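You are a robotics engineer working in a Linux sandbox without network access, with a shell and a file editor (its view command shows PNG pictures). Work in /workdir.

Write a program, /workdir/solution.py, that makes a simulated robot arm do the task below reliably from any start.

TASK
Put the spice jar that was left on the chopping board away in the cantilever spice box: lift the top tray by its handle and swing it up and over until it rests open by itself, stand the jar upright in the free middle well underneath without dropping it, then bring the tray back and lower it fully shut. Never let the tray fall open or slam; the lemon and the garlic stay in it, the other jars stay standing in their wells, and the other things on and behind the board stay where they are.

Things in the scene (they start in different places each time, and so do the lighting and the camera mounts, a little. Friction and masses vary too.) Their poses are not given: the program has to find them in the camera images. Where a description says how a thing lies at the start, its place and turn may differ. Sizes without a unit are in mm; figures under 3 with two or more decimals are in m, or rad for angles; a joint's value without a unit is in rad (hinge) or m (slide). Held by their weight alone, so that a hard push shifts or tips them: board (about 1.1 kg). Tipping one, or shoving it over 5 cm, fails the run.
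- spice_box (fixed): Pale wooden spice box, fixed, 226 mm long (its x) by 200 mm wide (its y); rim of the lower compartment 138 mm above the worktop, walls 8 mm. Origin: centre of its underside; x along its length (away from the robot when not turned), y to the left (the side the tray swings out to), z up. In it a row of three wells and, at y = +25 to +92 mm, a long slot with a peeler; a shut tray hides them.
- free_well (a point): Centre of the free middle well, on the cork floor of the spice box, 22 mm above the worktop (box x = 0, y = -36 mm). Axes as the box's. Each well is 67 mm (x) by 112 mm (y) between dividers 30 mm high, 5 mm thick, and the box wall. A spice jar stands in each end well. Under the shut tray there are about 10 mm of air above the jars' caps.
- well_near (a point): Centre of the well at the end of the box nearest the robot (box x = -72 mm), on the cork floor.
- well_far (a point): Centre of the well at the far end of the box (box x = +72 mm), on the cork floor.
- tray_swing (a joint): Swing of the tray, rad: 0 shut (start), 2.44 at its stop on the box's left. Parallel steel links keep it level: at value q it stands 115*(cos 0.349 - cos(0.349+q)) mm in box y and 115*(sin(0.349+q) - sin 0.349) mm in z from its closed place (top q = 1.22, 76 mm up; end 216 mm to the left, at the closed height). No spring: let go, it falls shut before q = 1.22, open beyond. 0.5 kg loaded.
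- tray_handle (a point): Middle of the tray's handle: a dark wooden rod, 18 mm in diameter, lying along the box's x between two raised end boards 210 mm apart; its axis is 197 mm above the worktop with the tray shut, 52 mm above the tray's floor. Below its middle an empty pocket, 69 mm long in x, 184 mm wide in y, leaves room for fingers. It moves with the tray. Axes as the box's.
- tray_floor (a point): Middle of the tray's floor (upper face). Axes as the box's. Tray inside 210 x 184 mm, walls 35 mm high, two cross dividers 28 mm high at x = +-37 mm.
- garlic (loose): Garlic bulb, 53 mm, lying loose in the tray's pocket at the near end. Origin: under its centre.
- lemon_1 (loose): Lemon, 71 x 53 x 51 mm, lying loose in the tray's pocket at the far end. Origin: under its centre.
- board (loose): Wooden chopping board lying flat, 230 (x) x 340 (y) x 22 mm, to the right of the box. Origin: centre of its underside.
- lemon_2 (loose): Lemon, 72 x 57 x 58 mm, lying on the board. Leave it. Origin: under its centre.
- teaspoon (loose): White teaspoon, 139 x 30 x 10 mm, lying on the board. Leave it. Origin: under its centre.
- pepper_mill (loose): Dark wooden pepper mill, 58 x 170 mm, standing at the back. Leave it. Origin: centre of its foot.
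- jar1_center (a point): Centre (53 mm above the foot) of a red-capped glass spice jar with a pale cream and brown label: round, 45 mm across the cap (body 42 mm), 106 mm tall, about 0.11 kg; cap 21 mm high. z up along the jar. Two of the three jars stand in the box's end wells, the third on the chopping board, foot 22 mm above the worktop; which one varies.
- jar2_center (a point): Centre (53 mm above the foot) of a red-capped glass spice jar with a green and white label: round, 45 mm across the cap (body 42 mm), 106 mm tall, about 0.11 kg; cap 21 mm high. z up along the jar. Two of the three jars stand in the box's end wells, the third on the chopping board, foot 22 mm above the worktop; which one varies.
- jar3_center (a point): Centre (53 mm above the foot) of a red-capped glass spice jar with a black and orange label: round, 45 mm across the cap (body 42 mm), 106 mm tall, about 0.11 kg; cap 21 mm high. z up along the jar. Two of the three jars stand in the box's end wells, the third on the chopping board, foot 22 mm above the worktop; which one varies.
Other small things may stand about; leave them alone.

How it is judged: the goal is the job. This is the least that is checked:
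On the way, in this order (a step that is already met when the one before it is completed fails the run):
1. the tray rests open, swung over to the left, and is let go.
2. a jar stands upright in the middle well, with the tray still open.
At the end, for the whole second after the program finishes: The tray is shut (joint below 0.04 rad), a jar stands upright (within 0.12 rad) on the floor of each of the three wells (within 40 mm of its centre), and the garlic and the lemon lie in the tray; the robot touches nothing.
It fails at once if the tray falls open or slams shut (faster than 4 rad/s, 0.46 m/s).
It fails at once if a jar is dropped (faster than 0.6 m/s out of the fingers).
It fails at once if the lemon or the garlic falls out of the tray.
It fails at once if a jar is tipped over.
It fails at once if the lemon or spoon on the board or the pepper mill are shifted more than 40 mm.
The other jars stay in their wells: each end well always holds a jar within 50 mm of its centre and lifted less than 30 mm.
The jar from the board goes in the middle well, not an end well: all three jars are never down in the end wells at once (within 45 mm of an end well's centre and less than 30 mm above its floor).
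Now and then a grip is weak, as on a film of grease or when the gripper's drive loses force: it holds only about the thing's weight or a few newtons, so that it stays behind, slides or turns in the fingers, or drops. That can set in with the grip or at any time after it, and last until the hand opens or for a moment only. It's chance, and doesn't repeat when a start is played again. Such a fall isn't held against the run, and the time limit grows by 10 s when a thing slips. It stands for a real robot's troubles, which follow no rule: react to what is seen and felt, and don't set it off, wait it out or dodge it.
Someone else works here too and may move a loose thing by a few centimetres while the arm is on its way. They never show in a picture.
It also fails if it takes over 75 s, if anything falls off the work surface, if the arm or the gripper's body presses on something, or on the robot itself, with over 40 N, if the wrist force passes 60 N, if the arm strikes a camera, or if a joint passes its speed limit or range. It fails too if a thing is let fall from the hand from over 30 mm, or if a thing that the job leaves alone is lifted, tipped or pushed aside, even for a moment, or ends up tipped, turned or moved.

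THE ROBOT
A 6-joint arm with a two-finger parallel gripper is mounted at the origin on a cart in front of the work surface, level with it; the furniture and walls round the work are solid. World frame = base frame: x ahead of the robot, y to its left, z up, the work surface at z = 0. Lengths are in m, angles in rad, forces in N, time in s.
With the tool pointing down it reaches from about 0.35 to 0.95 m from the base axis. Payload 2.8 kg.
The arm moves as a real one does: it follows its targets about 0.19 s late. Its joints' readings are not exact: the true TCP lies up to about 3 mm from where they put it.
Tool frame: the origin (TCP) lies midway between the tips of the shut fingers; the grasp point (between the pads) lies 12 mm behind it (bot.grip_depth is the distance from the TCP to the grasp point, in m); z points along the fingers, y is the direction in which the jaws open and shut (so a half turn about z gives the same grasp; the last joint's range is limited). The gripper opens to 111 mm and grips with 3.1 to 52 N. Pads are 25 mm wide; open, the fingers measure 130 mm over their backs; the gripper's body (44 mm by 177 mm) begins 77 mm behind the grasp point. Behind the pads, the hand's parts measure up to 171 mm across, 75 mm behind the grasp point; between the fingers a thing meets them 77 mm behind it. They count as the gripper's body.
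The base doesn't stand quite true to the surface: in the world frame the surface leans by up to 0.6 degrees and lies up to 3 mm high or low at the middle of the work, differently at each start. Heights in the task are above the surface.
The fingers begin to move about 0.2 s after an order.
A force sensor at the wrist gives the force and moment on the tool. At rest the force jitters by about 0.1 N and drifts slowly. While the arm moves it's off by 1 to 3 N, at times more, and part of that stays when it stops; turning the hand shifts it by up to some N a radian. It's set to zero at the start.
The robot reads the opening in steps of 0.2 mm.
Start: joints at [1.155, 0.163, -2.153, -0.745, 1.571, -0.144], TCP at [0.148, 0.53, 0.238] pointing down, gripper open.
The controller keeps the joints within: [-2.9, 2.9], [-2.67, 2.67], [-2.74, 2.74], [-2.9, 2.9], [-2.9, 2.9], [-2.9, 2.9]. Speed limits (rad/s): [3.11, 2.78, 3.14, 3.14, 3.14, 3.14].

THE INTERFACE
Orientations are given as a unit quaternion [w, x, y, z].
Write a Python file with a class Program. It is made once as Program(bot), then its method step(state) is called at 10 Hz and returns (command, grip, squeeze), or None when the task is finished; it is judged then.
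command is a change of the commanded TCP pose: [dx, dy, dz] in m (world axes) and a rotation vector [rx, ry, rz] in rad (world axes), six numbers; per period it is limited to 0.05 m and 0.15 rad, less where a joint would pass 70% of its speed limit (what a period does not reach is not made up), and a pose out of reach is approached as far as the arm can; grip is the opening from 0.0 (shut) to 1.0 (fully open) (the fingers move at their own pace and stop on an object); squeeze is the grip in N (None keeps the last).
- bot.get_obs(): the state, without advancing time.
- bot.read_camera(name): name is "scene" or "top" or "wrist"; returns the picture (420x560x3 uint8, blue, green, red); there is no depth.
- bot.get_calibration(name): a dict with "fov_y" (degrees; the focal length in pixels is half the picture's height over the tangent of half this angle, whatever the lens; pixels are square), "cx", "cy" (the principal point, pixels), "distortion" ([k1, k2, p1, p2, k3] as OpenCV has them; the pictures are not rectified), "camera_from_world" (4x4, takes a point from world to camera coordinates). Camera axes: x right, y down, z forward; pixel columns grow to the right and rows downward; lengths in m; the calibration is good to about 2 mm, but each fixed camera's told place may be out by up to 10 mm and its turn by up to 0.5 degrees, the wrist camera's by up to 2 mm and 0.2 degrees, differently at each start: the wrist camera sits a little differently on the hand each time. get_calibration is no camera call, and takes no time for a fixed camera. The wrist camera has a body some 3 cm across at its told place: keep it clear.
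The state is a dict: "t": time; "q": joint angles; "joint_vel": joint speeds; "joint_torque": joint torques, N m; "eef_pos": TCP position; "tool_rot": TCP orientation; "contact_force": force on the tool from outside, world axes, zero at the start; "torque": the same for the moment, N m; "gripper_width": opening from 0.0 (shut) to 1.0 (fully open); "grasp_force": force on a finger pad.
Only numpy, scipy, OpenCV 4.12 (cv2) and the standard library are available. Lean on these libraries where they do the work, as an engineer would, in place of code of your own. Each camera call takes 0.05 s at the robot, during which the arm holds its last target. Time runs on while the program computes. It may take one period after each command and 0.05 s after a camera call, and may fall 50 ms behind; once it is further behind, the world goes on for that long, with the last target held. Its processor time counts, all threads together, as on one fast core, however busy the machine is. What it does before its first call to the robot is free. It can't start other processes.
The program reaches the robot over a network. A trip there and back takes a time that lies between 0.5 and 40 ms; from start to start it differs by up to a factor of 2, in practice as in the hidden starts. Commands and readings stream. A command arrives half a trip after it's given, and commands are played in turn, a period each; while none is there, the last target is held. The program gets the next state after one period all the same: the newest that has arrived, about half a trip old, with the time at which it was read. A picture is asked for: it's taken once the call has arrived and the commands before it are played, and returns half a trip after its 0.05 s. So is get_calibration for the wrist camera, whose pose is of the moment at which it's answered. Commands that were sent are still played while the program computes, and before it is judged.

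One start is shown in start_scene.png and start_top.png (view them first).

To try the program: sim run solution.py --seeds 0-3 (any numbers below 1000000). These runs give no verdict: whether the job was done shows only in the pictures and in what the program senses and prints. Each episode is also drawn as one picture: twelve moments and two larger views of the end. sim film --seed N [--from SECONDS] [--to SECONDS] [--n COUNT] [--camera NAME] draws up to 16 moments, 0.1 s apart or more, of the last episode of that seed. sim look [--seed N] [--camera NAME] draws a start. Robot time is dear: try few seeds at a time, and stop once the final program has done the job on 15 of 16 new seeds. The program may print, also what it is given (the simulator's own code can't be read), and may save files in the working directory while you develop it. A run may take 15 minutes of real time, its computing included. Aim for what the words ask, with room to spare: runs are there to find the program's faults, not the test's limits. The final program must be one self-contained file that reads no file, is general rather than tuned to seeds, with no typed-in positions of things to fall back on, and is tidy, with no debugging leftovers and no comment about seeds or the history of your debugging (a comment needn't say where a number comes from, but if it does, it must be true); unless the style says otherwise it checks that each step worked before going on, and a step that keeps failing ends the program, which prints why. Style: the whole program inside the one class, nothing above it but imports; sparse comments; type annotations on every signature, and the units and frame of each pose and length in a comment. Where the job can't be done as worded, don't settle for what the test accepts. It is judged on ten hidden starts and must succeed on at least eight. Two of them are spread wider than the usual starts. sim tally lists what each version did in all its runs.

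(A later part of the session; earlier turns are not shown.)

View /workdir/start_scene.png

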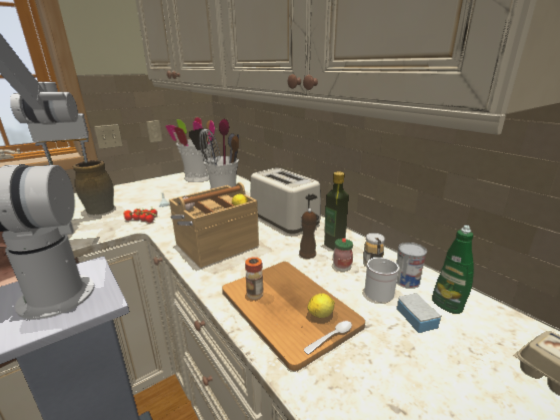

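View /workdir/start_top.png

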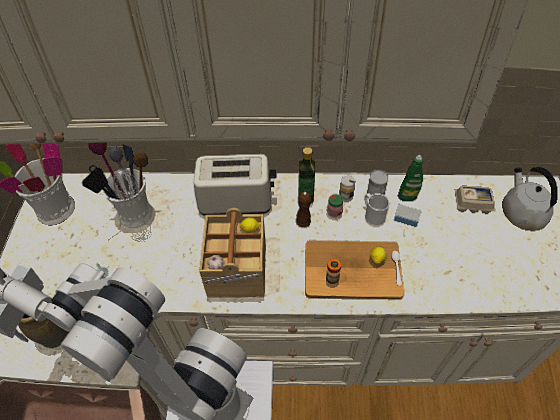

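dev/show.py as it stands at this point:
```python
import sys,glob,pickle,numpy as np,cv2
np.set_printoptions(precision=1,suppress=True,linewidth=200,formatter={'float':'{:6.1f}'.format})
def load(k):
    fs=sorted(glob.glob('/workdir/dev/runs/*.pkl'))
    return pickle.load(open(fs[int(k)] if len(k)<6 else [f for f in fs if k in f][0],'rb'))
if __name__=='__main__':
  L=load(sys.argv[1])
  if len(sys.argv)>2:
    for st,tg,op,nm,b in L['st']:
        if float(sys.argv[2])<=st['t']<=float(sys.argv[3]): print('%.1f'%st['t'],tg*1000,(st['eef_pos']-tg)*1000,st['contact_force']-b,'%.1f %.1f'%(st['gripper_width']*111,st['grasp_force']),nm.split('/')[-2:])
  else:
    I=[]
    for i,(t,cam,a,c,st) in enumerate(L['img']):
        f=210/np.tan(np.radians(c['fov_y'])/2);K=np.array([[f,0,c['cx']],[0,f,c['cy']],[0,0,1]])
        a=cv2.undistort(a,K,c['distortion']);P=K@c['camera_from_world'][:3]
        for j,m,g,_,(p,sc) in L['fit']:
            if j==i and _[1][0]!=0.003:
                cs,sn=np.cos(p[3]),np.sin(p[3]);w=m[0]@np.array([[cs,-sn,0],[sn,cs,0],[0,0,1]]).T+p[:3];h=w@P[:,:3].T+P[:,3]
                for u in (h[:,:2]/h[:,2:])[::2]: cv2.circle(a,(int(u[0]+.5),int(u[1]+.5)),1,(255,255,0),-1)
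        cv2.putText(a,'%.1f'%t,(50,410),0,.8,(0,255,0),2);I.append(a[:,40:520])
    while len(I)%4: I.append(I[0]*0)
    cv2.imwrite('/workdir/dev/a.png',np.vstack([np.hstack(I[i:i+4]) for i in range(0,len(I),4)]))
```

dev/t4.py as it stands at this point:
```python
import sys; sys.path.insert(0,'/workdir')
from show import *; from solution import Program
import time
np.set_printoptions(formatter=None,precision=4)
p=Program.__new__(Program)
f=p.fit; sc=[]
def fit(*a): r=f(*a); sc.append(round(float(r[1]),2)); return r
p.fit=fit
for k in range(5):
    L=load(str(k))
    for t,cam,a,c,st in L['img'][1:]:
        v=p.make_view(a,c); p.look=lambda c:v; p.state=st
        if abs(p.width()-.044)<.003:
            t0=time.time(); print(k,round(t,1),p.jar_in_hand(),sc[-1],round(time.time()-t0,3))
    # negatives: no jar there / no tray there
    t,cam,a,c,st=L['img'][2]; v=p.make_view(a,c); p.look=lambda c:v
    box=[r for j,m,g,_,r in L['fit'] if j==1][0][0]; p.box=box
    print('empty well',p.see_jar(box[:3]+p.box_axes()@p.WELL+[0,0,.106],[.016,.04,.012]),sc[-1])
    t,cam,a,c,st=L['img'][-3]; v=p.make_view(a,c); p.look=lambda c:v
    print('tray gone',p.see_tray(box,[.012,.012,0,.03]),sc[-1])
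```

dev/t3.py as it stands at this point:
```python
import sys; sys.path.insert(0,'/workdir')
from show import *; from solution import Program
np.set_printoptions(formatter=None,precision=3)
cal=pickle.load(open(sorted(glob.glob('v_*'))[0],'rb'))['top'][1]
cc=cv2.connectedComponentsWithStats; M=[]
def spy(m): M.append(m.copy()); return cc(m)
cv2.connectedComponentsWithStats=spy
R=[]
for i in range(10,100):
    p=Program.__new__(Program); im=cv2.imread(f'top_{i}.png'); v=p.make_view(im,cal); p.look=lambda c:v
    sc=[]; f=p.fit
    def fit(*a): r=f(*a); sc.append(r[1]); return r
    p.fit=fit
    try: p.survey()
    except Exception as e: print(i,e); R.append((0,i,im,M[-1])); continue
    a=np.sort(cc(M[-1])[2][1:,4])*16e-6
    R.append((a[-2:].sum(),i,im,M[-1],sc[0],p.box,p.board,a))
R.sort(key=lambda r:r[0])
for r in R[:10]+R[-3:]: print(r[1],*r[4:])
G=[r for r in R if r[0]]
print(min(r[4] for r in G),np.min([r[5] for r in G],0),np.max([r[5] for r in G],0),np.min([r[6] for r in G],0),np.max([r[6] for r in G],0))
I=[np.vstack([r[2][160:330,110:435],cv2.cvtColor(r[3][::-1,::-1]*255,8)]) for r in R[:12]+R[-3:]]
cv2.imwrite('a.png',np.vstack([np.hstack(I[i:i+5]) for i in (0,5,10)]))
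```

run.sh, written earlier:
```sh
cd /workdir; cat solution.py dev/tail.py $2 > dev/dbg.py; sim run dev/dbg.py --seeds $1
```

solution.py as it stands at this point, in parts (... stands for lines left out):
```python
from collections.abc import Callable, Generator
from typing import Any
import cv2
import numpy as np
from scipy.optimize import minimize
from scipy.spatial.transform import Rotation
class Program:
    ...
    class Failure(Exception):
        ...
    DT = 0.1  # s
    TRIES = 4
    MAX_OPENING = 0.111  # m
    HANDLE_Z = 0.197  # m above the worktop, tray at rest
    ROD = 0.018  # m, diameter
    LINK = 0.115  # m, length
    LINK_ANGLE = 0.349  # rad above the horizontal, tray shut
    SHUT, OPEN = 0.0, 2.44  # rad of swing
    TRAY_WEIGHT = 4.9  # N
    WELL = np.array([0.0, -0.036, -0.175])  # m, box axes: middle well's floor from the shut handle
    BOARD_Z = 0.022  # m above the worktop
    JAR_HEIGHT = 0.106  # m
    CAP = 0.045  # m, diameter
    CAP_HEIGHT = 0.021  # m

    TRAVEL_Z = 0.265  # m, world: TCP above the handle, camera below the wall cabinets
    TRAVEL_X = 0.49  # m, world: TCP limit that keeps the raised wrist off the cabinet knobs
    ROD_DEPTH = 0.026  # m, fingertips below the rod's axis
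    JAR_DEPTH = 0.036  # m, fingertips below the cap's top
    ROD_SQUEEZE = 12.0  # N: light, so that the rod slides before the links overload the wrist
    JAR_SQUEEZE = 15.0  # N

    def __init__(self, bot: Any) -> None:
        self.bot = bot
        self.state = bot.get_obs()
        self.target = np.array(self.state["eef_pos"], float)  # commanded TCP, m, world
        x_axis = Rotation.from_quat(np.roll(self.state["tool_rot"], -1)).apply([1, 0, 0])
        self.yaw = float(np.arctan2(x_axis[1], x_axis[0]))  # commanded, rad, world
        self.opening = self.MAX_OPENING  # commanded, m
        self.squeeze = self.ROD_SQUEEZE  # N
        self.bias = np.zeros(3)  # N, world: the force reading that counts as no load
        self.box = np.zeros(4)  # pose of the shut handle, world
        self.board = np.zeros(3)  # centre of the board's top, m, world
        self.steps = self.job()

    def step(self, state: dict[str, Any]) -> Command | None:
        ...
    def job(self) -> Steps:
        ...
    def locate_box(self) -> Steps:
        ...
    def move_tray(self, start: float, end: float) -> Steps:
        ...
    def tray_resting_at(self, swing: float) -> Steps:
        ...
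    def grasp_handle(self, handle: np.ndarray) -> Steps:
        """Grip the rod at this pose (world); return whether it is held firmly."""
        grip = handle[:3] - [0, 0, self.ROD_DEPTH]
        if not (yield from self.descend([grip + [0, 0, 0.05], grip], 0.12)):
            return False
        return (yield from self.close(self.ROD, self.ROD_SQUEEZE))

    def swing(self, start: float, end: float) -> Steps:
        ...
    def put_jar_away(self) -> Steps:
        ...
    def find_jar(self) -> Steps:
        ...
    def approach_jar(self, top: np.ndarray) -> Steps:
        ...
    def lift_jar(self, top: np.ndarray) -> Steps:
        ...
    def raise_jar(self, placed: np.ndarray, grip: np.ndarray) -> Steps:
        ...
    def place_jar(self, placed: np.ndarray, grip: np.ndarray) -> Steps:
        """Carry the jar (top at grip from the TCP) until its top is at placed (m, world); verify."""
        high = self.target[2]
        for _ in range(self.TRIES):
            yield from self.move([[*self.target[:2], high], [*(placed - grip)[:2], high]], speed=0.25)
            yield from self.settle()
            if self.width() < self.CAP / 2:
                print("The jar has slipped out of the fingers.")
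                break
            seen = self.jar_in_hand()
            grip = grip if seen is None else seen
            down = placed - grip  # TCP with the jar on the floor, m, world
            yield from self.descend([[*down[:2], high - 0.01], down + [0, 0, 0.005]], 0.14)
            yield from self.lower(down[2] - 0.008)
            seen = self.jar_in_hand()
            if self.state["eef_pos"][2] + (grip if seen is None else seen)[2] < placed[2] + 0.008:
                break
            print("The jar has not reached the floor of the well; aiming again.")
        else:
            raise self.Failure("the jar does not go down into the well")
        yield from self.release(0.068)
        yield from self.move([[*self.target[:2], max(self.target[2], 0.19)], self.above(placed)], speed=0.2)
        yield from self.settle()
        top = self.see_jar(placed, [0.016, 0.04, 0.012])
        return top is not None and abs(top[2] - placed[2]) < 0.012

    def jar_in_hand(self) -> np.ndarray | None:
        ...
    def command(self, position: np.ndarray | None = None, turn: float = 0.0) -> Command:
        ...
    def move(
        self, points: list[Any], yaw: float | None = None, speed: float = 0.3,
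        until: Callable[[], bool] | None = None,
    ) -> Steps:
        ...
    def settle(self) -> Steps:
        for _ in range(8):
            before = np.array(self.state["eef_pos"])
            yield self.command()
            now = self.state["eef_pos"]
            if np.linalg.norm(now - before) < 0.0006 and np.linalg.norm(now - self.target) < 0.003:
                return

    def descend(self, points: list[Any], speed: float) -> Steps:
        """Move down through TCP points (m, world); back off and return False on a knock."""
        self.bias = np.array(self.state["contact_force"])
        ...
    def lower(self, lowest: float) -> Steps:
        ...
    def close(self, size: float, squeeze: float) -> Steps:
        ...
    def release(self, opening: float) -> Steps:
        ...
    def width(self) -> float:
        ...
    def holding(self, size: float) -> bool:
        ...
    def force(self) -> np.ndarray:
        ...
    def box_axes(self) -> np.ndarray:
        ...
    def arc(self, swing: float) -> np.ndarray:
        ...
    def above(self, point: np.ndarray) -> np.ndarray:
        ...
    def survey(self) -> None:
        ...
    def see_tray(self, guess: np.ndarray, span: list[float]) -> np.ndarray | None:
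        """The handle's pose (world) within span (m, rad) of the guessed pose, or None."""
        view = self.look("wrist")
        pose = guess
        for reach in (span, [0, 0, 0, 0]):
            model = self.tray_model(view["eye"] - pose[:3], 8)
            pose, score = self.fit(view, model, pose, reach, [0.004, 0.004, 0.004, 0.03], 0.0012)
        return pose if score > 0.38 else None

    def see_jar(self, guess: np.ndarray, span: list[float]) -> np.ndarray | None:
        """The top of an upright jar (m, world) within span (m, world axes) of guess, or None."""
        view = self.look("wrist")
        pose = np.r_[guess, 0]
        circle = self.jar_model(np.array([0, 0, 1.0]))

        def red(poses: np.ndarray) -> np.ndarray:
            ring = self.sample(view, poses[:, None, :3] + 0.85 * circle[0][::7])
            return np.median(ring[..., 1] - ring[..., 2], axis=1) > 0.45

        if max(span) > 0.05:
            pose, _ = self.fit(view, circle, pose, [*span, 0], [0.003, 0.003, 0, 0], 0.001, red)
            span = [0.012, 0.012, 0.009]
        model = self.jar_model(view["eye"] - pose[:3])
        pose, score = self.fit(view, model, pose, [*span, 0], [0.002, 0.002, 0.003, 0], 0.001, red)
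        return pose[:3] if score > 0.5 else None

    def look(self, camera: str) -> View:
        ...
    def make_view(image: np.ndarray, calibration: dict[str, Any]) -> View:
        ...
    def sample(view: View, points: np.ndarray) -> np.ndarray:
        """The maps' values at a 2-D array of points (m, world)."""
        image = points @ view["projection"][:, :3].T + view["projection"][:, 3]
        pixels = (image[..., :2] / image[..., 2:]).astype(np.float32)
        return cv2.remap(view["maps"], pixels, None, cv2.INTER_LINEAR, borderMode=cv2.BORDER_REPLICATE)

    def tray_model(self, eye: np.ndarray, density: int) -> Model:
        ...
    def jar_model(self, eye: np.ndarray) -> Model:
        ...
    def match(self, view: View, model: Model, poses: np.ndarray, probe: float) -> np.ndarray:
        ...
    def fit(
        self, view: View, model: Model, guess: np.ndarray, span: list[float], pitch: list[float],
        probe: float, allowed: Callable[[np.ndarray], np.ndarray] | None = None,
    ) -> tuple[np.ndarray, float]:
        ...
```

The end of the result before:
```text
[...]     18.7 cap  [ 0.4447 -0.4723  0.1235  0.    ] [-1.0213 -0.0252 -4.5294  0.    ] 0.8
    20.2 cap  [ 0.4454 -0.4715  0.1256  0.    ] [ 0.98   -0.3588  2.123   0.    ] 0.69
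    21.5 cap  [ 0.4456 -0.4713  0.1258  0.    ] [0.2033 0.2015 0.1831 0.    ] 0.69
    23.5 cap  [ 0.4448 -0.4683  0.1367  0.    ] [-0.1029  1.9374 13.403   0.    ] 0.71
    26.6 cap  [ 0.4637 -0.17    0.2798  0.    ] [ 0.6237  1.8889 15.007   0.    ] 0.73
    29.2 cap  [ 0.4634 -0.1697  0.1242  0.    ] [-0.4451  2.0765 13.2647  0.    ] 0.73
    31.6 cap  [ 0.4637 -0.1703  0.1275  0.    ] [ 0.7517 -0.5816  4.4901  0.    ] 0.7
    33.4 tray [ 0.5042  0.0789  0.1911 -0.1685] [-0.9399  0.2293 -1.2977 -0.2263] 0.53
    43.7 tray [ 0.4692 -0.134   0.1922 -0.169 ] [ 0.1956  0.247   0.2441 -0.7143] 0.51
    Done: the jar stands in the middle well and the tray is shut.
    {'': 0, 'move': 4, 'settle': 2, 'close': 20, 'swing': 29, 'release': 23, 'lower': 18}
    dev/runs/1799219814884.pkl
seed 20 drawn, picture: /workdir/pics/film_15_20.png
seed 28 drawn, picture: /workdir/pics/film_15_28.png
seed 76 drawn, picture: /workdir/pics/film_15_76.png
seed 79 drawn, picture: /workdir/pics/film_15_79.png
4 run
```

```bash
cd /workdir; python3 dev/show.py 815184 5.6 12;  python3 dev/show.py 815184 34 40.8; python3 dev/show.py 815354
```

View /workdir/dev/a.png

```text
5.7 [ 478.1  194.6  169.4] [   0.5    0.3    1.5] [  -0.4    0.2    0.2] 59.9 0.0 ['grasp_handle', 'close']
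5.8 [ 478.1  194.6  169.4] [   0.4    0.3    1.1] [  -0.2    0.3   -0.1] 52.4 0.0 ['grasp_handle', 'close']
5.9 [ 478.1  194.6  169.4] [   0.3    0.2    0.8] [  -0.5    0.1    0.2] 40.7 0.0 ['grasp_handle', 'close']
6.0 [ 478.1  194.6  169.4] [   0.3    0.2    0.7] [  -0.4   -0.1    0.1] 28.5 0.0 ['grasp_handle', 'close']
6.1 [ 478.1  194.6  169.4] [   0.3   -1.7    0.4] [ -12.9  -22.0    8.9] 17.2 12.1 ['grasp_handle', 'close']
6.2 [ 478.1  194.6  169.4] [   0.2   -2.0    0.3] [  -9.1  -17.2   13.0] 17.0 12.0 ['grasp_handle', 'close']
6.3 [ 478.1  194.6  169.4] [   0.2   -2.0    0.3] [  -9.3  -17.0   12.9] 17.0 12.0 ['grasp_handle', 'close']
6.4 [ 478.0  194.4  170.4] [   0.3   -1.8   -0.8] [  -9.2  -17.1   13.0] 17.0 12.0 ['move_tray', 'swing']
6.5 [ 477.9  194.6  172.3] [   0.4   -2.0   -2.7] [  -9.5  -17.0   13.0] 17.0 12.0 ['move_tray', 'swing']
6.6 [ 477.9  195.2  175.1] [   0.4   -2.5   -5.4] [  -9.2  -17.3   13.1] 17.0 12.0 ['move_tray', 'swing']
6.7 [ 477.9  196.1  178.6] [  -0.1   -3.6   -8.7] [   7.4  -11.4    1.7] 16.8 12.0 ['move_tray', 'swing']
6.8 [ 478.4  197.9  182.9] [  -0.8   -4.7  -10.8] [  19.1   -1.1   -6.6] 16.8 12.0 ['move_tray', 'swing']
6.9 [ 479.2  200.4  187.7] [  -1.5   -6.0  -12.4] [  17.6    7.9  -11.2] 16.8 12.0 ['move_tray', 'swing']
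7.0 [ 480.2  203.8  193.1] [  -2.2   -7.9  -14.2] [  15.5   13.4  -13.5] 17.0 12.0 ['move_tray', 'swing']
7.1 [ 481.2  208.1  198.8] [  -2.9  -10.1  -15.7] [  10.6    3.7   -9.9] 16.8 12.0 ['move_tray', 'swing']
7.2 [ 482.1  212.6  204.4] [  -3.2  -11.7  -16.4] [   3.4   -2.0   -5.2] 16.8 12.0 ['move_tray', 'swing']
7.3 [ 482.9  217.2  209.7] [  -3.3  -13.1  -16.4] [  -4.0   -8.7    0.9] 17.0 12.0 ['move_tray', 'swing']
7.4 [ 483.7  222.0  214.8] [  -3.3  -13.7  -15.7] [ -11.2  -13.4    5.7] 17.0 12.0 ['move_tray', 'swing']
7.5 [ 484.4  227.0  219.8] [  -3.0  -14.3  -15.1] [ -14.5  -17.0    7.8] 17.0 12.0 ['move_tray', 'swing']
7.6 [ 485.0  232.3  224.5] [  -2.7  -14.9  -14.7] [ -19.1  -18.7   13.4] 17.0 11.9 ['move_tray', 'swing']
7.7 [ 485.6  237.7  228.9] [  -2.4  -15.1  -14.0] [ -20.3  -17.1   15.0] 17.0 11.9 ['move_tray', 'swing']
7.8 [ 486.2  243.3  233.0] [  -2.1  -15.3  -13.2] [ -18.1  -14.0   13.3] 17.0 11.9 ['move_tray', 'swing']
7.9 [ 486.8  249.3  236.7] [  -1.9  -15.5  -12.4] [ -15.6  -10.7   10.9] 17.0 12.0 ['move_tray', 'swing']
8.0 [ 487.6  255.6  239.9] [  -1.8  -15.7  -11.5] [ -11.5   -7.9    8.4] 17.0 12.0 ['move_tray', 'swing']
8.1 [ 488.5  262.0  242.6] [  -1.7  -16.0  -10.5] [  -7.1   -4.2    3.1] 16.8 12.0 ['move_tray', 'swing']
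8.2 [ 489.5  268.7  244.8] [  -2.1  -16.1   -9.1] [   6.8    1.7  -14.4] 16.8 12.0 ['move_tray', 'swing']
8.3 [ 490.8  275.6  246.2] [  -3.0  -15.7   -6.4] [   9.4    4.3  -21.6] 16.8 12.0 ['move_tray', 'swing']
8.4 [ 492.1  282.6  247.0] [  -3.6  -15.9   -4.3] [   8.6    3.7  -23.1] 16.8 12.0 ['move_tray', 'swing']
8.5 [ 493.5  289.7  247.3] [  -3.5  -16.0   -3.0] [   1.6   -0.2  -14.3] 16.8 12.0 ['move_tray', 'swing']
8.6 [ 494.6  296.8  247.3] [  -3.2  -15.2   -1.6] [  -3.4    0.2  -10.6] 16.8 12.0 ['move_tray', 'swing']
8.7 [ 495.8  303.8  247.1] [  -2.8  -13.8   -0.3] [  -7.2    0.2   -8.1] 16.8 12.0 ['move_tray', 'swing']
8.8 [ 496.8  310.9  246.4] [  -2.5  -13.0    0.7] [  -7.6   -0.5   -5.4] 16.8 12.0 ['move_tray', 'swing']
8.9 [ 497.9  317.8  245.4] [  -2.3  -12.9    1.6] [  -7.8    1.0   -4.4] 16.8 12.0 ['move_tray', 'swing']
9.0 [ 498.9  324.7  243.9] [  -2.2  -12.7    2.5] [  -7.6    1.1   -4.8] 16.8 12.0 ['move_tray', 'swing']
9.1 [ 499.9  331.5  242.0] [  -2.1  -12.5    3.4] [  -6.6    1.4   -3.7] 16.8 12.0 ['move_tray', 'swing']
9.2 [ 500.9  338.2  239.6] [  -2.0  -12.4    4.3] [  -4.3    1.6   -1.8] 16.8 12.0 ['move_tray', 'swing']
9.3 [ 501.9  344.7  236.9] [  -2.0  -12.1    5.1] [  -2.5    1.3   -0.9] 16.8 12.0 ['move_tray', 'swing']
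9.4 [ 503.0  351.0  233.8] [  -2.1  -11.6    5.9] [  -0.6    2.2    1.1] 16.8 12.0 ['move_tray', 'swing']
9.5 [ 504.0  357.2  230.3] [  -1.9  -10.9    6.4] [  -2.4    2.4    1.9] 16.8 12.0 ['move_tray', 'swing']
9.6 [ 505.0  363.1  226.5] [  -1.8  -10.2    6.9] [  -1.9    2.8    1.7] 16.8 12.0 ['move_tray', 'swing']
9.7 [ 505.9  368.8  222.3] [  -1.7   -9.7    7.5] [  -1.4    4.3   -0.3] 16.8 12.0 ['move_tray', 'swing']
9.8 [ 506.8  374.2  217.8] [  -1.7   -9.2    8.1] [  -2.2    4.4   -0.2] 16.8 12.0 ['move_tray', 'swing']
9.9 [ 507.7  379.3  212.9] [  -1.6   -8.7    8.7] [  -2.6    4.7    0.9] 16.8 12.0 ['move_tray', 'swing']
10.0 [ 508.4  384.1  207.7] [  -1.4   -8.2    9.3] [  -1.1    4.7    0.4] 16.8 12.0 ['move_tray', 'swing']
10.1 [ 509.2  388.6  202.3] [  -1.3   -7.6    9.8] [  -0.7    5.2   -0.1] 16.8 12.0 ['move_tray', 'swing']
10.2 [ 509.8  392.4  197.0] [  -1.2   -6.7    9.8] [  -0.6    5.9   -0.8] 16.8 12.0 ['move_tray', 'swing']
10.3 [ 510.4  395.5  192.2] [  -1.1   -5.6    9.2] [   0.3    5.7   -1.2] 16.8 12.0 ['move_tray', 'swing']
10.4 [ 510.8  398.1  187.9] [  -0.9   -4.5    8.3] [  -0.7    5.0   -1.8] 16.8 12.0 ['move_tray', 'swing']
10.5 [ 511.1  400.1  184.1] [  -0.8   -3.5    7.4] [   0.6    5.1   -2.5] 16.8 12.0 ['move_tray', 'swing']
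10.6 [ 511.4  401.7  181.0] [  -0.6   -2.7    6.2] [   0.4    5.9   -2.7] 16.8 12.0 ['move_tray', 'swing']
10.7 [ 511.6  402.9  178.5] [  -0.5   -2.0    5.0] [   1.3    4.3   -2.9] 16.8 12.0 ['move_tray', 'swing']
10.8 [ 511.7  403.7  176.7] [  -0.5   -1.3    3.7] [   1.2    4.4   -3.1] 16.8 12.0 ['move_tray', 'swing']
10.9 [ 511.8  404.2  175.7] [  -0.3   -0.7    2.3] [   1.4    5.0   -2.9] 16.8 12.0 ['move_tray', 'swing']
11.0 [ 511.9  404.6  175.0] [  -0.3   -0.4    1.3] [   2.0    4.7   -3.1] 16.8 12.0 ['move_tray', 'swing']
11.1 [ 511.9  404.9  174.3] [  -0.3   -0.3    0.9] [   1.6    4.0   -3.6] 16.8 12.0 ['move_tray', 'swing']
11.2 [ 512.0  405.2  173.5] [  -0.2   -0.4    1.0] [   1.2    3.5   -3.7] 16.8 12.0 ['move_tray', 'swing']
11.3 [ 512.1  405.6  172.8] [  -0.2   -0.5    1.2] [   0.7    2.3   -4.8] 16.8 12.0 ['move_tray', 'swing']
11.4 [ 512.1  405.8  172.0] [  -0.2   -0.5    1.4] [   0.2    1.8   -4.8] 16.8 12.0 ['move_tray', 'swing']
11.5 [ 512.1  406.1  171.3] [  -0.2   -0.5    1.4] [  -0.4    1.4   -4.8] 16.8 12.0 ['move_tray', 'swing']
11.6 [ 512.2  406.4  170.5] [  -0.2   -0.5    1.4] [  -1.0    0.3   -5.1] 16.8 12.0 ['move_tray', 'swing']
11.7 [ 512.2  406.6  169.8] [   0.1   -0.5    1.7] [  -6.1   -5.0    1.9] 16.8 12.0 ['move_tray', 'swing']
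11.8 [ 512.2  406.6  170.8] [   0.3   -0.4    0.5] [ -11.3  -10.0    8.4] 16.8 12.0 ['move_tray', 'swing']
11.9 [ 512.2  406.6  170.8] [   0.4   -0.5    0.5] [ -11.8  -10.3    9.1] 16.8 12.0 ['move_tray', 'release']
12.0 [ 512.2  406.6  170.8] [   0.3   -0.5    0.5] [ -11.6  -10.3    9.0] 16.8 12.0 ['move_tray', 'release']
34.1 [ 513.7  408.0  169.7] [   0.3    0.5    1.4] [   0.1   -0.1   -0.1] 52.4 0.0 ['grasp_handle', 'close']
34.2 [ 513.7  408.0  169.7] [   0.3    0.5    1.3] [   0.3   -0.3    0.0] 40.7 0.0 ['grasp_handle', 'close']
34.3 [ 513.7  408.0  169.7] [   0.2    0.4    0.7] [   0.1    0.4    0.3] 28.5 0.0 ['grasp_handle', 'close']
34.4 [ 513.7  408.0  169.7] [   0.6   -1.4   -0.1] [ -15.3  -21.7   14.8] 18.1 12.0 ['grasp_handle', 'close']
34.5 [ 513.7  408.0  169.7] [   0.7   -1.9   -0.3] [ -17.8  -21.1   20.7] 17.0 12.0 ['grasp_handle', 'close']
34.6 [ 513.7  408.0  169.7] [   0.6   -1.9   -0.3] [ -17.9  -21.2   20.6] 17.0 12.0 ['grasp_handle', 'close']
34.7 [ 513.7  408.0  169.7] [   0.6   -1.9   -0.3] [ -17.9  -21.1   20.8] 17.0 12.0 ['grasp_handle', 'close']
34.8 [ 513.3  407.4  170.5] [   1.0   -1.3   -1.1] [ -18.1  -21.1   20.7] 17.0 12.0 ['move_tray', 'swing']
34.9 [ 512.8  406.6  172.1] [   1.5   -0.5   -2.7] [ -17.9  -20.8   20.8] 17.0 12.0 ['move_tray', 'swing']
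35.0 [ 512.3  405.3  174.5] [   1.8    0.7   -5.3] [ -13.5  -18.4   24.3] 17.0 12.0 ['move_tray', 'swing']
35.1 [ 511.8  403.7  177.8] [   2.0    2.0   -8.1] [  -7.2   -5.0    6.8] 16.8 12.0 ['move_tray', 'swing']
35.2 [ 511.4  401.8  182.0] [   1.8    3.4  -10.7] [   4.9    4.8   -4.3] 16.8 12.0 ['move_tray', 'swing']
35.3 [ 511.0  399.2  186.9] [   1.9    4.4  -11.3] [   5.1    3.1   -4.7] 16.8 12.0 ['move_tray', 'swing']
35.4 [ 510.5  396.0  192.4] [   2.0    5.4  -11.9] [   5.7    2.7   -4.7] 16.8 12.0 ['move_tray', 'swing']
35.5 [ 510.0  392.0  198.2] [   2.2    6.8  -12.7] [   3.3    4.0   -5.0] 16.8 12.0 ['move_tray', 'swing']
35.6 [ 509.2  387.6  203.9] [   2.5    7.9  -12.7] [   3.2    4.6   -3.6] 16.8 12.0 ['move_tray', 'swing']
35.7 [ 508.5  383.0  209.2] [   2.6    8.8  -12.2] [   2.7    5.5   -2.2] 16.8 12.0 ['move_tray', 'swing']
35.8 [ 507.6  378.1  214.3] [   2.7    9.4  -11.6] [   4.2    5.0   -2.1] 16.8 12.0 ['move_tray', 'swing']
35.9 [ 506.8  372.8  219.0] [   2.7    9.9  -10.8] [   3.4    4.7   -2.3] 16.8 12.0 ['move_tray', 'swing']
36.0 [ 505.9  367.3  223.4] [   2.8   10.2   -9.7] [   4.3    3.6   -1.8] 16.8 12.0 ['move_tray', 'swing']
36.1 [ 505.0  361.5  227.4] [   2.7   10.4   -8.6] [   5.6    3.0   -3.8] 16.8 12.0 ['move_tray', 'swing']
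36.2 [ 504.0  355.5  231.0] [   2.6   10.5   -7.5] [   5.8    0.3   -6.2] 16.8 12.0 ['move_tray', 'swing']
36.3 [ 503.0  349.2  234.3] [   2.6   10.9   -6.7] [   5.9    0.9   -4.4] 16.8 12.0 ['move_tray', 'swing']
36.4 [ 502.0  342.7  237.1] [   2.5   11.2   -5.7] [   6.0   -0.6   -4.5] 16.8 12.0 ['move_tray', 'swing']
36.5 [ 501.0  336.1  239.5] [   2.6   11.5   -4.9] [   5.3   -0.1   -4.0] 16.8 12.0 ['move_tray', 'swing']
36.6 [ 500.0  329.3  241.4] [   2.5   11.8   -4.0] [   4.6    0.2   -3.3] 16.8 12.0 ['move_tray', 'swing']
36.7 [ 498.9  322.4  243.0] [   2.4   11.9   -3.2] [   5.3   -0.4   -4.7] 16.8 12.0 ['move_tray', 'swing']
36.8 [ 497.8  315.5  244.1] [   2.4   12.1   -2.3] [   5.2   -0.3   -6.1] 16.8 12.0 ['move_tray', 'swing']
36.9 [ 496.7  308.4  244.8] [   2.4   12.3   -1.4] [   5.3    0.9   -4.0] 16.8 12.0 ['move_tray', 'swing']
37.0 [ 495.6  301.4  245.0] [   2.4   12.4   -0.5] [   5.0    0.8   -3.4] 16.8 12.0 ['move_tray', 'swing']
37.1 [ 494.5  294.4  244.8] [   2.3   12.4    0.3] [   5.2    2.0   -1.3] 16.8 12.0 ['move_tray', 'swing']
37.2 [ 493.4  287.4  244.2] [   2.1   12.2    1.1] [   7.5    0.2    1.8] 16.8 12.0 ['move_tray', 'swing']
37.3 [ 492.3  280.4  243.3] [   1.9   12.0    1.8] [   7.8   -1.0    2.5] 16.8 12.0 ['move_tray', 'swing']
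37.4 [ 491.3  273.5  241.9] [   1.8   11.8    2.6] [   7.7   -0.9    2.8] 16.8 12.0 ['move_tray', 'swing']
37.5 [ 490.3  266.7  240.1] [   1.7   11.6    3.3] [   7.1   -1.1    4.0] 16.8 12.0 ['move_tray', 'swing']
37.6 [ 489.3  260.0  237.8] [   1.6   11.5    3.9] [   5.6   -2.5    4.2] 16.8 12.0 ['move_tray', 'swing']
37.7 [ 488.3  253.5  235.2] [   1.5   11.2    4.6] [   5.2   -2.5    4.2] 16.8 12.0 ['move_tray', 'swing']
37.8 [ 487.4  247.1  232.2] [   1.4   10.9    5.2] [   5.5   -3.4    4.0] 16.8 12.0 ['move_tray', 'swing']
37.9 [ 486.4  240.9  228.8] [   1.2   10.5    5.8] [   4.9   -3.0    3.7] 16.8 12.0 ['move_tray', 'swing']
38.0 [ 485.5  235.0  225.0] [   1.1   10.0    6.4] [   5.1   -3.1    3.2] 16.8 12.0 ['move_tray', 'swing']
38.1 [ 484.6  229.3  220.8] [   0.9    9.6    7.0] [   5.0   -5.2    0.6] 16.8 12.0 ['move_tray', 'swing']
38.2 [ 483.8  223.9  216.3] [   0.5    9.2    7.8] [  12.7    1.3   -9.5] 16.8 12.0 ['move_tray', 'swing']
38.3 [ 483.2  218.9  211.2] [  -0.1    9.4    9.6] [  20.6    9.0  -20.6] 16.8 12.0 ['move_tray', 'swing']
38.4 [ 482.9  214.4  205.6] [  -1.1    9.4   11.8] [  16.2   11.4  -20.1] 17.0 12.0 ['move_tray', 'swing']
38.5 [ 482.5  210.2  199.7] [  -1.2    8.9   13.1] [   8.6    6.9  -12.8] 16.8 12.0 ['move_tray', 'swing']
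38.6 [ 482.1  206.7  194.2] [  -1.2    7.7   12.9] [  -3.1   -3.3   -1.0] 16.8 12.0 ['move_tray', 'swing']
38.7 [ 481.5  203.6  189.4] [  -1.3    5.8   11.4] [ -13.3  -10.5    5.8] 17.0 12.0 ['move_tray', 'swing']
38.8 [ 480.8  200.9  185.2] [  -1.3    4.2    9.5] [ -13.6  -14.4    6.1] 17.0 12.0 ['move_tray', 'swing']
38.9 [ 480.2  198.6  181.6] [  -1.2    3.3    8.3] [ -10.6  -11.5    2.5] 16.8 12.0 ['move_tray', 'swing']
39.0 [ 479.8  196.9  178.5] [  -1.3    2.8    7.3] [  -6.3   -7.6   -0.2] 16.8 12.0 ['move_tray', 'swing']
39.1 [ 479.5  195.6  176.1] [  -1.3    2.2    6.5] [  -3.2   -3.1   -2.9] 16.8 12.0 ['move_tray', 'swing']
39.2 [ 479.3  194.8  174.3] [  -1.4    1.6    5.5] [  -5.3   -1.0   -3.3] 16.8 12.0 ['move_tray', 'swing']
39.3 [ 479.2  194.4  173.3] [  -1.4    0.8    3.7] [  -5.3   -5.6   -2.6] 16.8 12.0 ['move_tray', 'swing']
39.4 [ 479.1  194.1  172.6] [  -1.4    0.4    2.5] [  -4.6   -4.3   -3.2] 16.8 12.0 ['move_tray', 'swing']
39.5 [ 479.0  193.7  171.9] [  -1.4    0.3    2.2] [  -4.5   -3.2   -3.9] 16.8 12.0 ['move_tray', 'swing']
39.6 [ 478.9  193.4  171.1] [  -1.3    0.4    2.3] [  -4.3   -2.4   -4.2] 16.8 12.0 ['move_tray', 'swing']
39.7 [ 478.8  193.1  170.4] [  -1.2    0.4    2.3] [  -5.4   -3.8   -3.8] 16.8 12.0 ['move_tray', 'swing']
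39.8 [ 478.6  192.8  169.6] [  -1.2    0.3    2.2] [  -5.1   -3.1   -3.3] 16.8 12.0 ['move_tray', 'swing']
39.9 [ 478.5  192.5  168.9] [  -1.1    0.4    2.2] [  -3.9   -1.9   -3.8] 16.8 12.0 ['move_tray', 'swing']
40.0 [ 478.4  192.2  168.1] [  -1.0    0.5    2.4] [  -6.8   -1.5   -0.1] 16.8 12.0 ['move_tray', 'swing']
40.1 [ 478.3  191.9  167.4] [  -0.6    0.8    2.8] [ -14.8   -2.8   10.5] 16.8 12.0 ['move_tray', 'swing']
40.2 [ 478.3  191.9  168.4] [  -0.4    0.8    1.7] [ -17.3   -3.4   15.0] 16.8 12.0 ['move_tray', 'swing']
40.3 [ 478.3  191.9  168.4] [  -0.4    0.8    1.7] [ -17.6   -3.3   15.5] 16.8 12.0 ['move_tray', 'release']
40.4 [ 478.3  191.9  168.4] [  -0.4    0.8    1.7] [ -17.9   -3.0   15.5] 16.8 12.0 ['move_tray', 'release']
40.5 [ 478.3  191.9  168.4] [  -0.3    0.7    1.7] [   0.4    0.0    0.3] 24.5 0.0 ['move_tray', 'release']
40.6 [ 478.3  191.9  168.4] [  -0.3    0.7    1.7] [   0.5   -0.1    0.3] 36.3 0.0 ['move_tray', 'release']
40.7 [ 478.3  191.9  168.4] [  -0.5    0.7    1.0] [   0.3    0.4    0.5] 47.3 0.0 ['move_tray', 'release']
40.8 [ 478.3  191.9  171.6] [  -0.2    0.2   -2.5] [  -0.0   -0.1    0.0] 49.7 0.0 ['move_tray', 'move']
```

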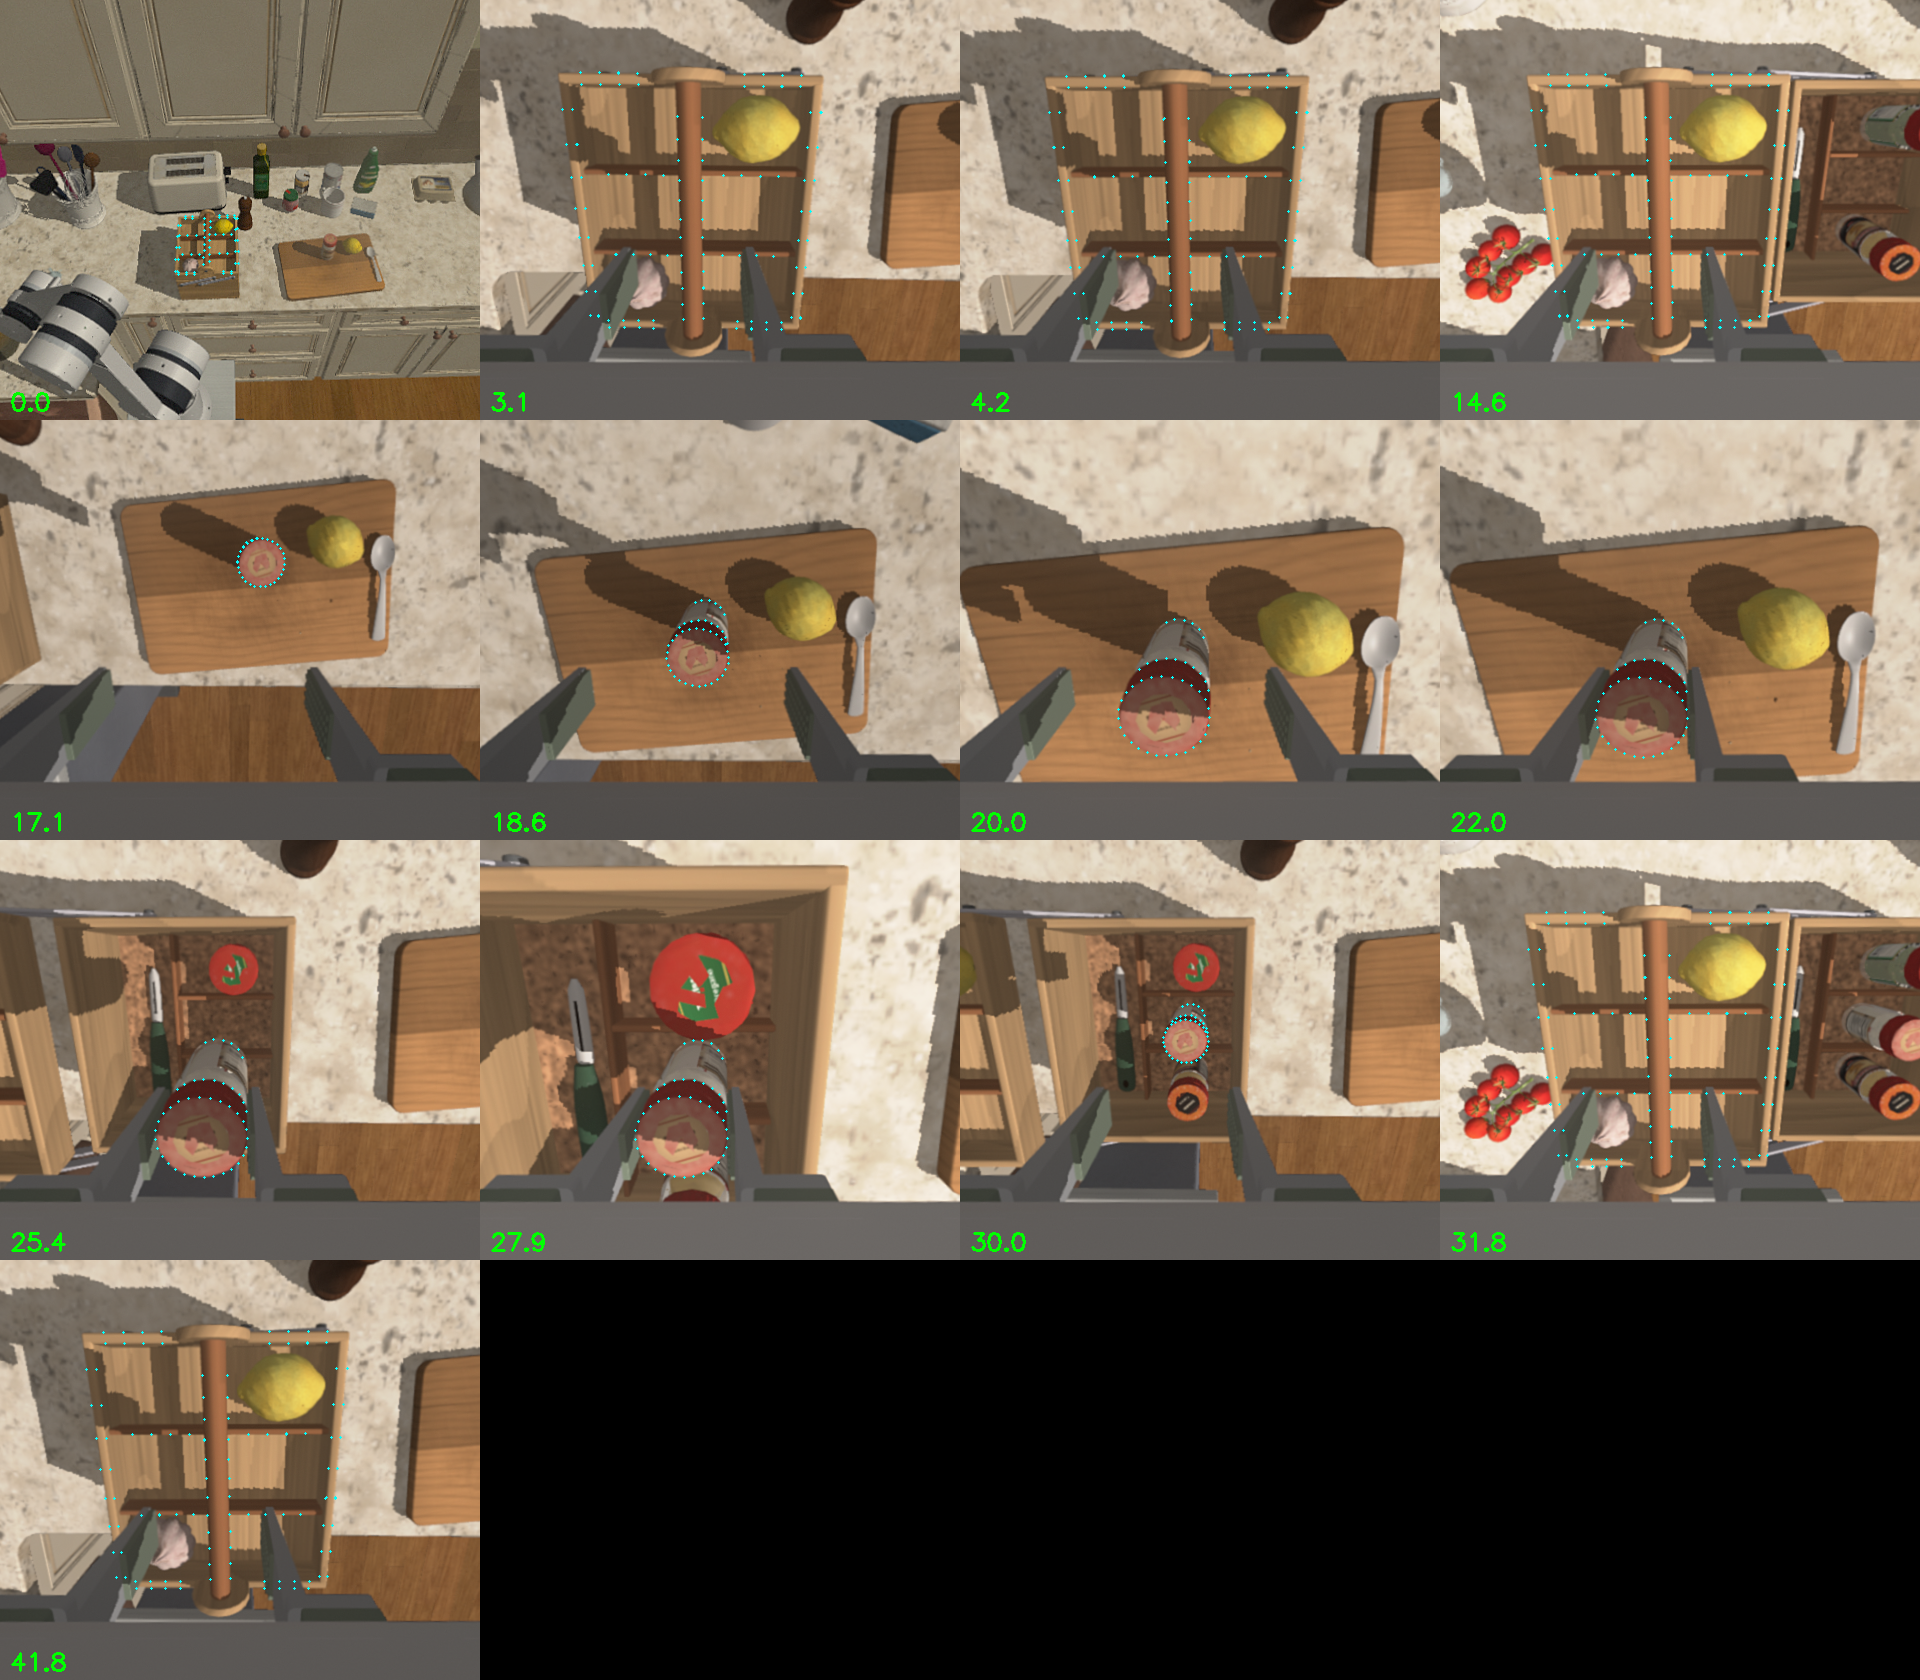

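```bash
cd /workdir; python3 - <<'E'
s=open('solution.py').read()
def r(a,b):
    global s
    assert s.count(a)==1,a; s=s.replace(a,b)
r("""        return (yield from self.close(self.ROD, self.ROD_SQUEEZE))
""","""        before = np.array(self.state["eef_pos"])
        if not (yield from self.close(self.ROD, self.ROD_SQUEEZE)):
            return False
        across = self.box_axes()[:, 1]
        pull = across @ (self.state["eef_pos"] - before)  # m: an off-centre rod draws the hand aside
        yield self.command(self.target + pull * across)
        yield from self.settle()
        return True
""")
r("ROD_SQUEEZE = 12.0","ROD_SQUEEZE = 10.0")
r("score > 0.38","score > 0.34")
r("if score > 0.5 else","if score > 0.43 else")
r("abs(top[2] - placed[2]) < 0.012","abs(top[2] - placed[2]) < 0.02")
r("""        image = points @ view["projection"][:, :3].T + view["projection"][:, 3]
        pixels = (image[..., :2] / image[..., 2:]).astype(np.float32)
""","""        pixels = cv2.perspectiveTransform(points.astype(np.float32), view["projection"])
""")
r("        self.bot = bot\n","        cv2.setNumThreads(1)\n        self.bot = bot\n")
open('solution.py','w').write(s)
E
cat > dev/fault.py <<'E'

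_C = Program
class Program(_C):
    """Faults: weak drive early in the opening swing, jar misjudged by 35 mm, weak drive while raising, weak drive late in the closing swing."""
    weak = False; n = 0; done = None
    def find_jar(s):
        top = yield from super().find_jar()
        return top + [-0.025, 0.025, 0]
    def step(s, st):
        s.done = s.done or set()
        r = super().step(st)
        if r is None: return r
        nm = s.L['st'][-1][3]
        for key, hit in (('a', nm.endswith('swing') and s.target[2] > .205), ('b', 'raise_jar' in nm and s.target[2] > .15),
                         ('c', 'b' in s.done and nm.endswith('swing') and s.target[2] > .243)):
            if hit and key not in s.done: s.done.add(key); s.weak = True; print('INJECT', key, st['t'])
        if r[1] > 0: s.weak = False
        return (r[0], r[1], 3.1) if s.weak else r
E
cd dev; python3 t4.py | tail -5; python3 t3.py | tail -1; bash run.sh 46 dev/fault.py
```

```text
4 20.5 [0.0015 0.0024 0.0376] 0.73 0.017
4 29.3 [0.0017 0.0025 0.0373] 0.73 0.016
4 31.9 [0.0007 0.003  0.0361] 0.73 0.016
empty well None 0.21
tray gone None 0.17
0.36955127120018005 [ 0.428 -0.142  0.197 -0.214] [0.501 0.206 0.197 0.186] [ 0.412 -0.513  0.022] [ 0.486 -0.24   0.022]
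seed 46: ran (59.33 s, 0.78 s of it while the program computed)
  peaks (forces smoothed over 0.04 s; joint_speed as a share of its limit): {'wrist_N': 24.61, 'joint_speed': 0.33}
  printed:
    3.4 tray [ 0.4765 -0.1192  0.193   0.0345] [ 0.0532  4.6954 -3.9525 -8.6359] 0.49
    4.6 tray [ 0.4765 -0.119   0.1932  0.0364] [-0.0108  0.1533  0.1965  1.8688] 0.5
    INJECT a 8.0333
    The grip is weak; setting the tray back.
    The tray has not arrived; trying again.
    12.1 tray [ 0.4765 -0.119   0.1931  0.0367] [0.0092 0.2041 0.04   2.2237] 0.5
    22.5 tray [0.4688 0.0966 0.1916 0.0365] [-0.2226 -0.0683 -1.879   1.9263] 0.51
    24.9 cap  [ 0.4186 -0.5091  0.1256  0.    ] [-1.1758 -0.2303 -2.4336  0.    ] 0.57
    26.3 cap  [ 0.4193 -0.5085  0.1277  0.    ] [-1.9454 -0.3039  2.1538  0.    ] 0.62
    27.3 cap  [ 0.4184 -0.5085  0.1256  0.    ] [-0.791   0.0773 -2.0902  0.    ] 0.62
    28.7 cap  [ 0.4185 -0.5084  0.1268  0.    ] [0.0451 0.0947 1.1437 0.    ] 0.63
    30.6 cap  [ 0.4179 -0.5055  0.139   0.    ] [ 0.0642  1.7365 15.7841  0.    ] 0.65
    INJECT b 30.9333
    The grip on the jar has failed; going back.
    35.1 cap  [ 0.4181 -0.5071  0.1261  0.    ] [-0.1898  0.0647 -0.6598  0.    ] 0.63
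    36.5 cap  [ 0.418  -0.5069  0.1267  0.    ] [-0.0636  0.252   0.6199  0.    ] 0.63
    38.3 cap  [ 0.4181 -0.5038  0.1391  0.    ] [ 0.2106  1.7753 15.3688  0.    ] 0.65
    41.6 cap  [ 0.4774 -0.1553  0.2794  0.    ] [-0.1082  1.8342 15.2936  0.    ] 0.69
    44.2 cap  [ 0.4789 -0.1552  0.1259  0.    ] [-0.0135  1.7508 15.5403  0.    ] 0.7
    46.4 cap  [ 0.4802 -0.1559  0.1309  0.    ] [ 2.3864 -0.7024  6.8675  0.    ] 0.62
    48.1 tray [0.4688 0.0964 0.1915 0.0362] [-0.2506 -0.2518 -1.9229  1.7203] 0.51
    INJECT c 52.6833
    57.9 tray [ 0.4764 -0.1193  0.1931  0.0357] [-0.1354 -0.1334  0.0541  1.2084] 0.5
    Done: the jar stands in the middle well and the tray is shut.
    {'': 0, 'move': 5, 'settle': 10, 'close': 18, 'grasp_handle': 11, 'swing': 25, 'release': 23, 'lower': 15}
    dev/runs/1799220003386.pkl
seed 46 drawn, picture: /workdir/pics/film_16_46.png
1 run
```

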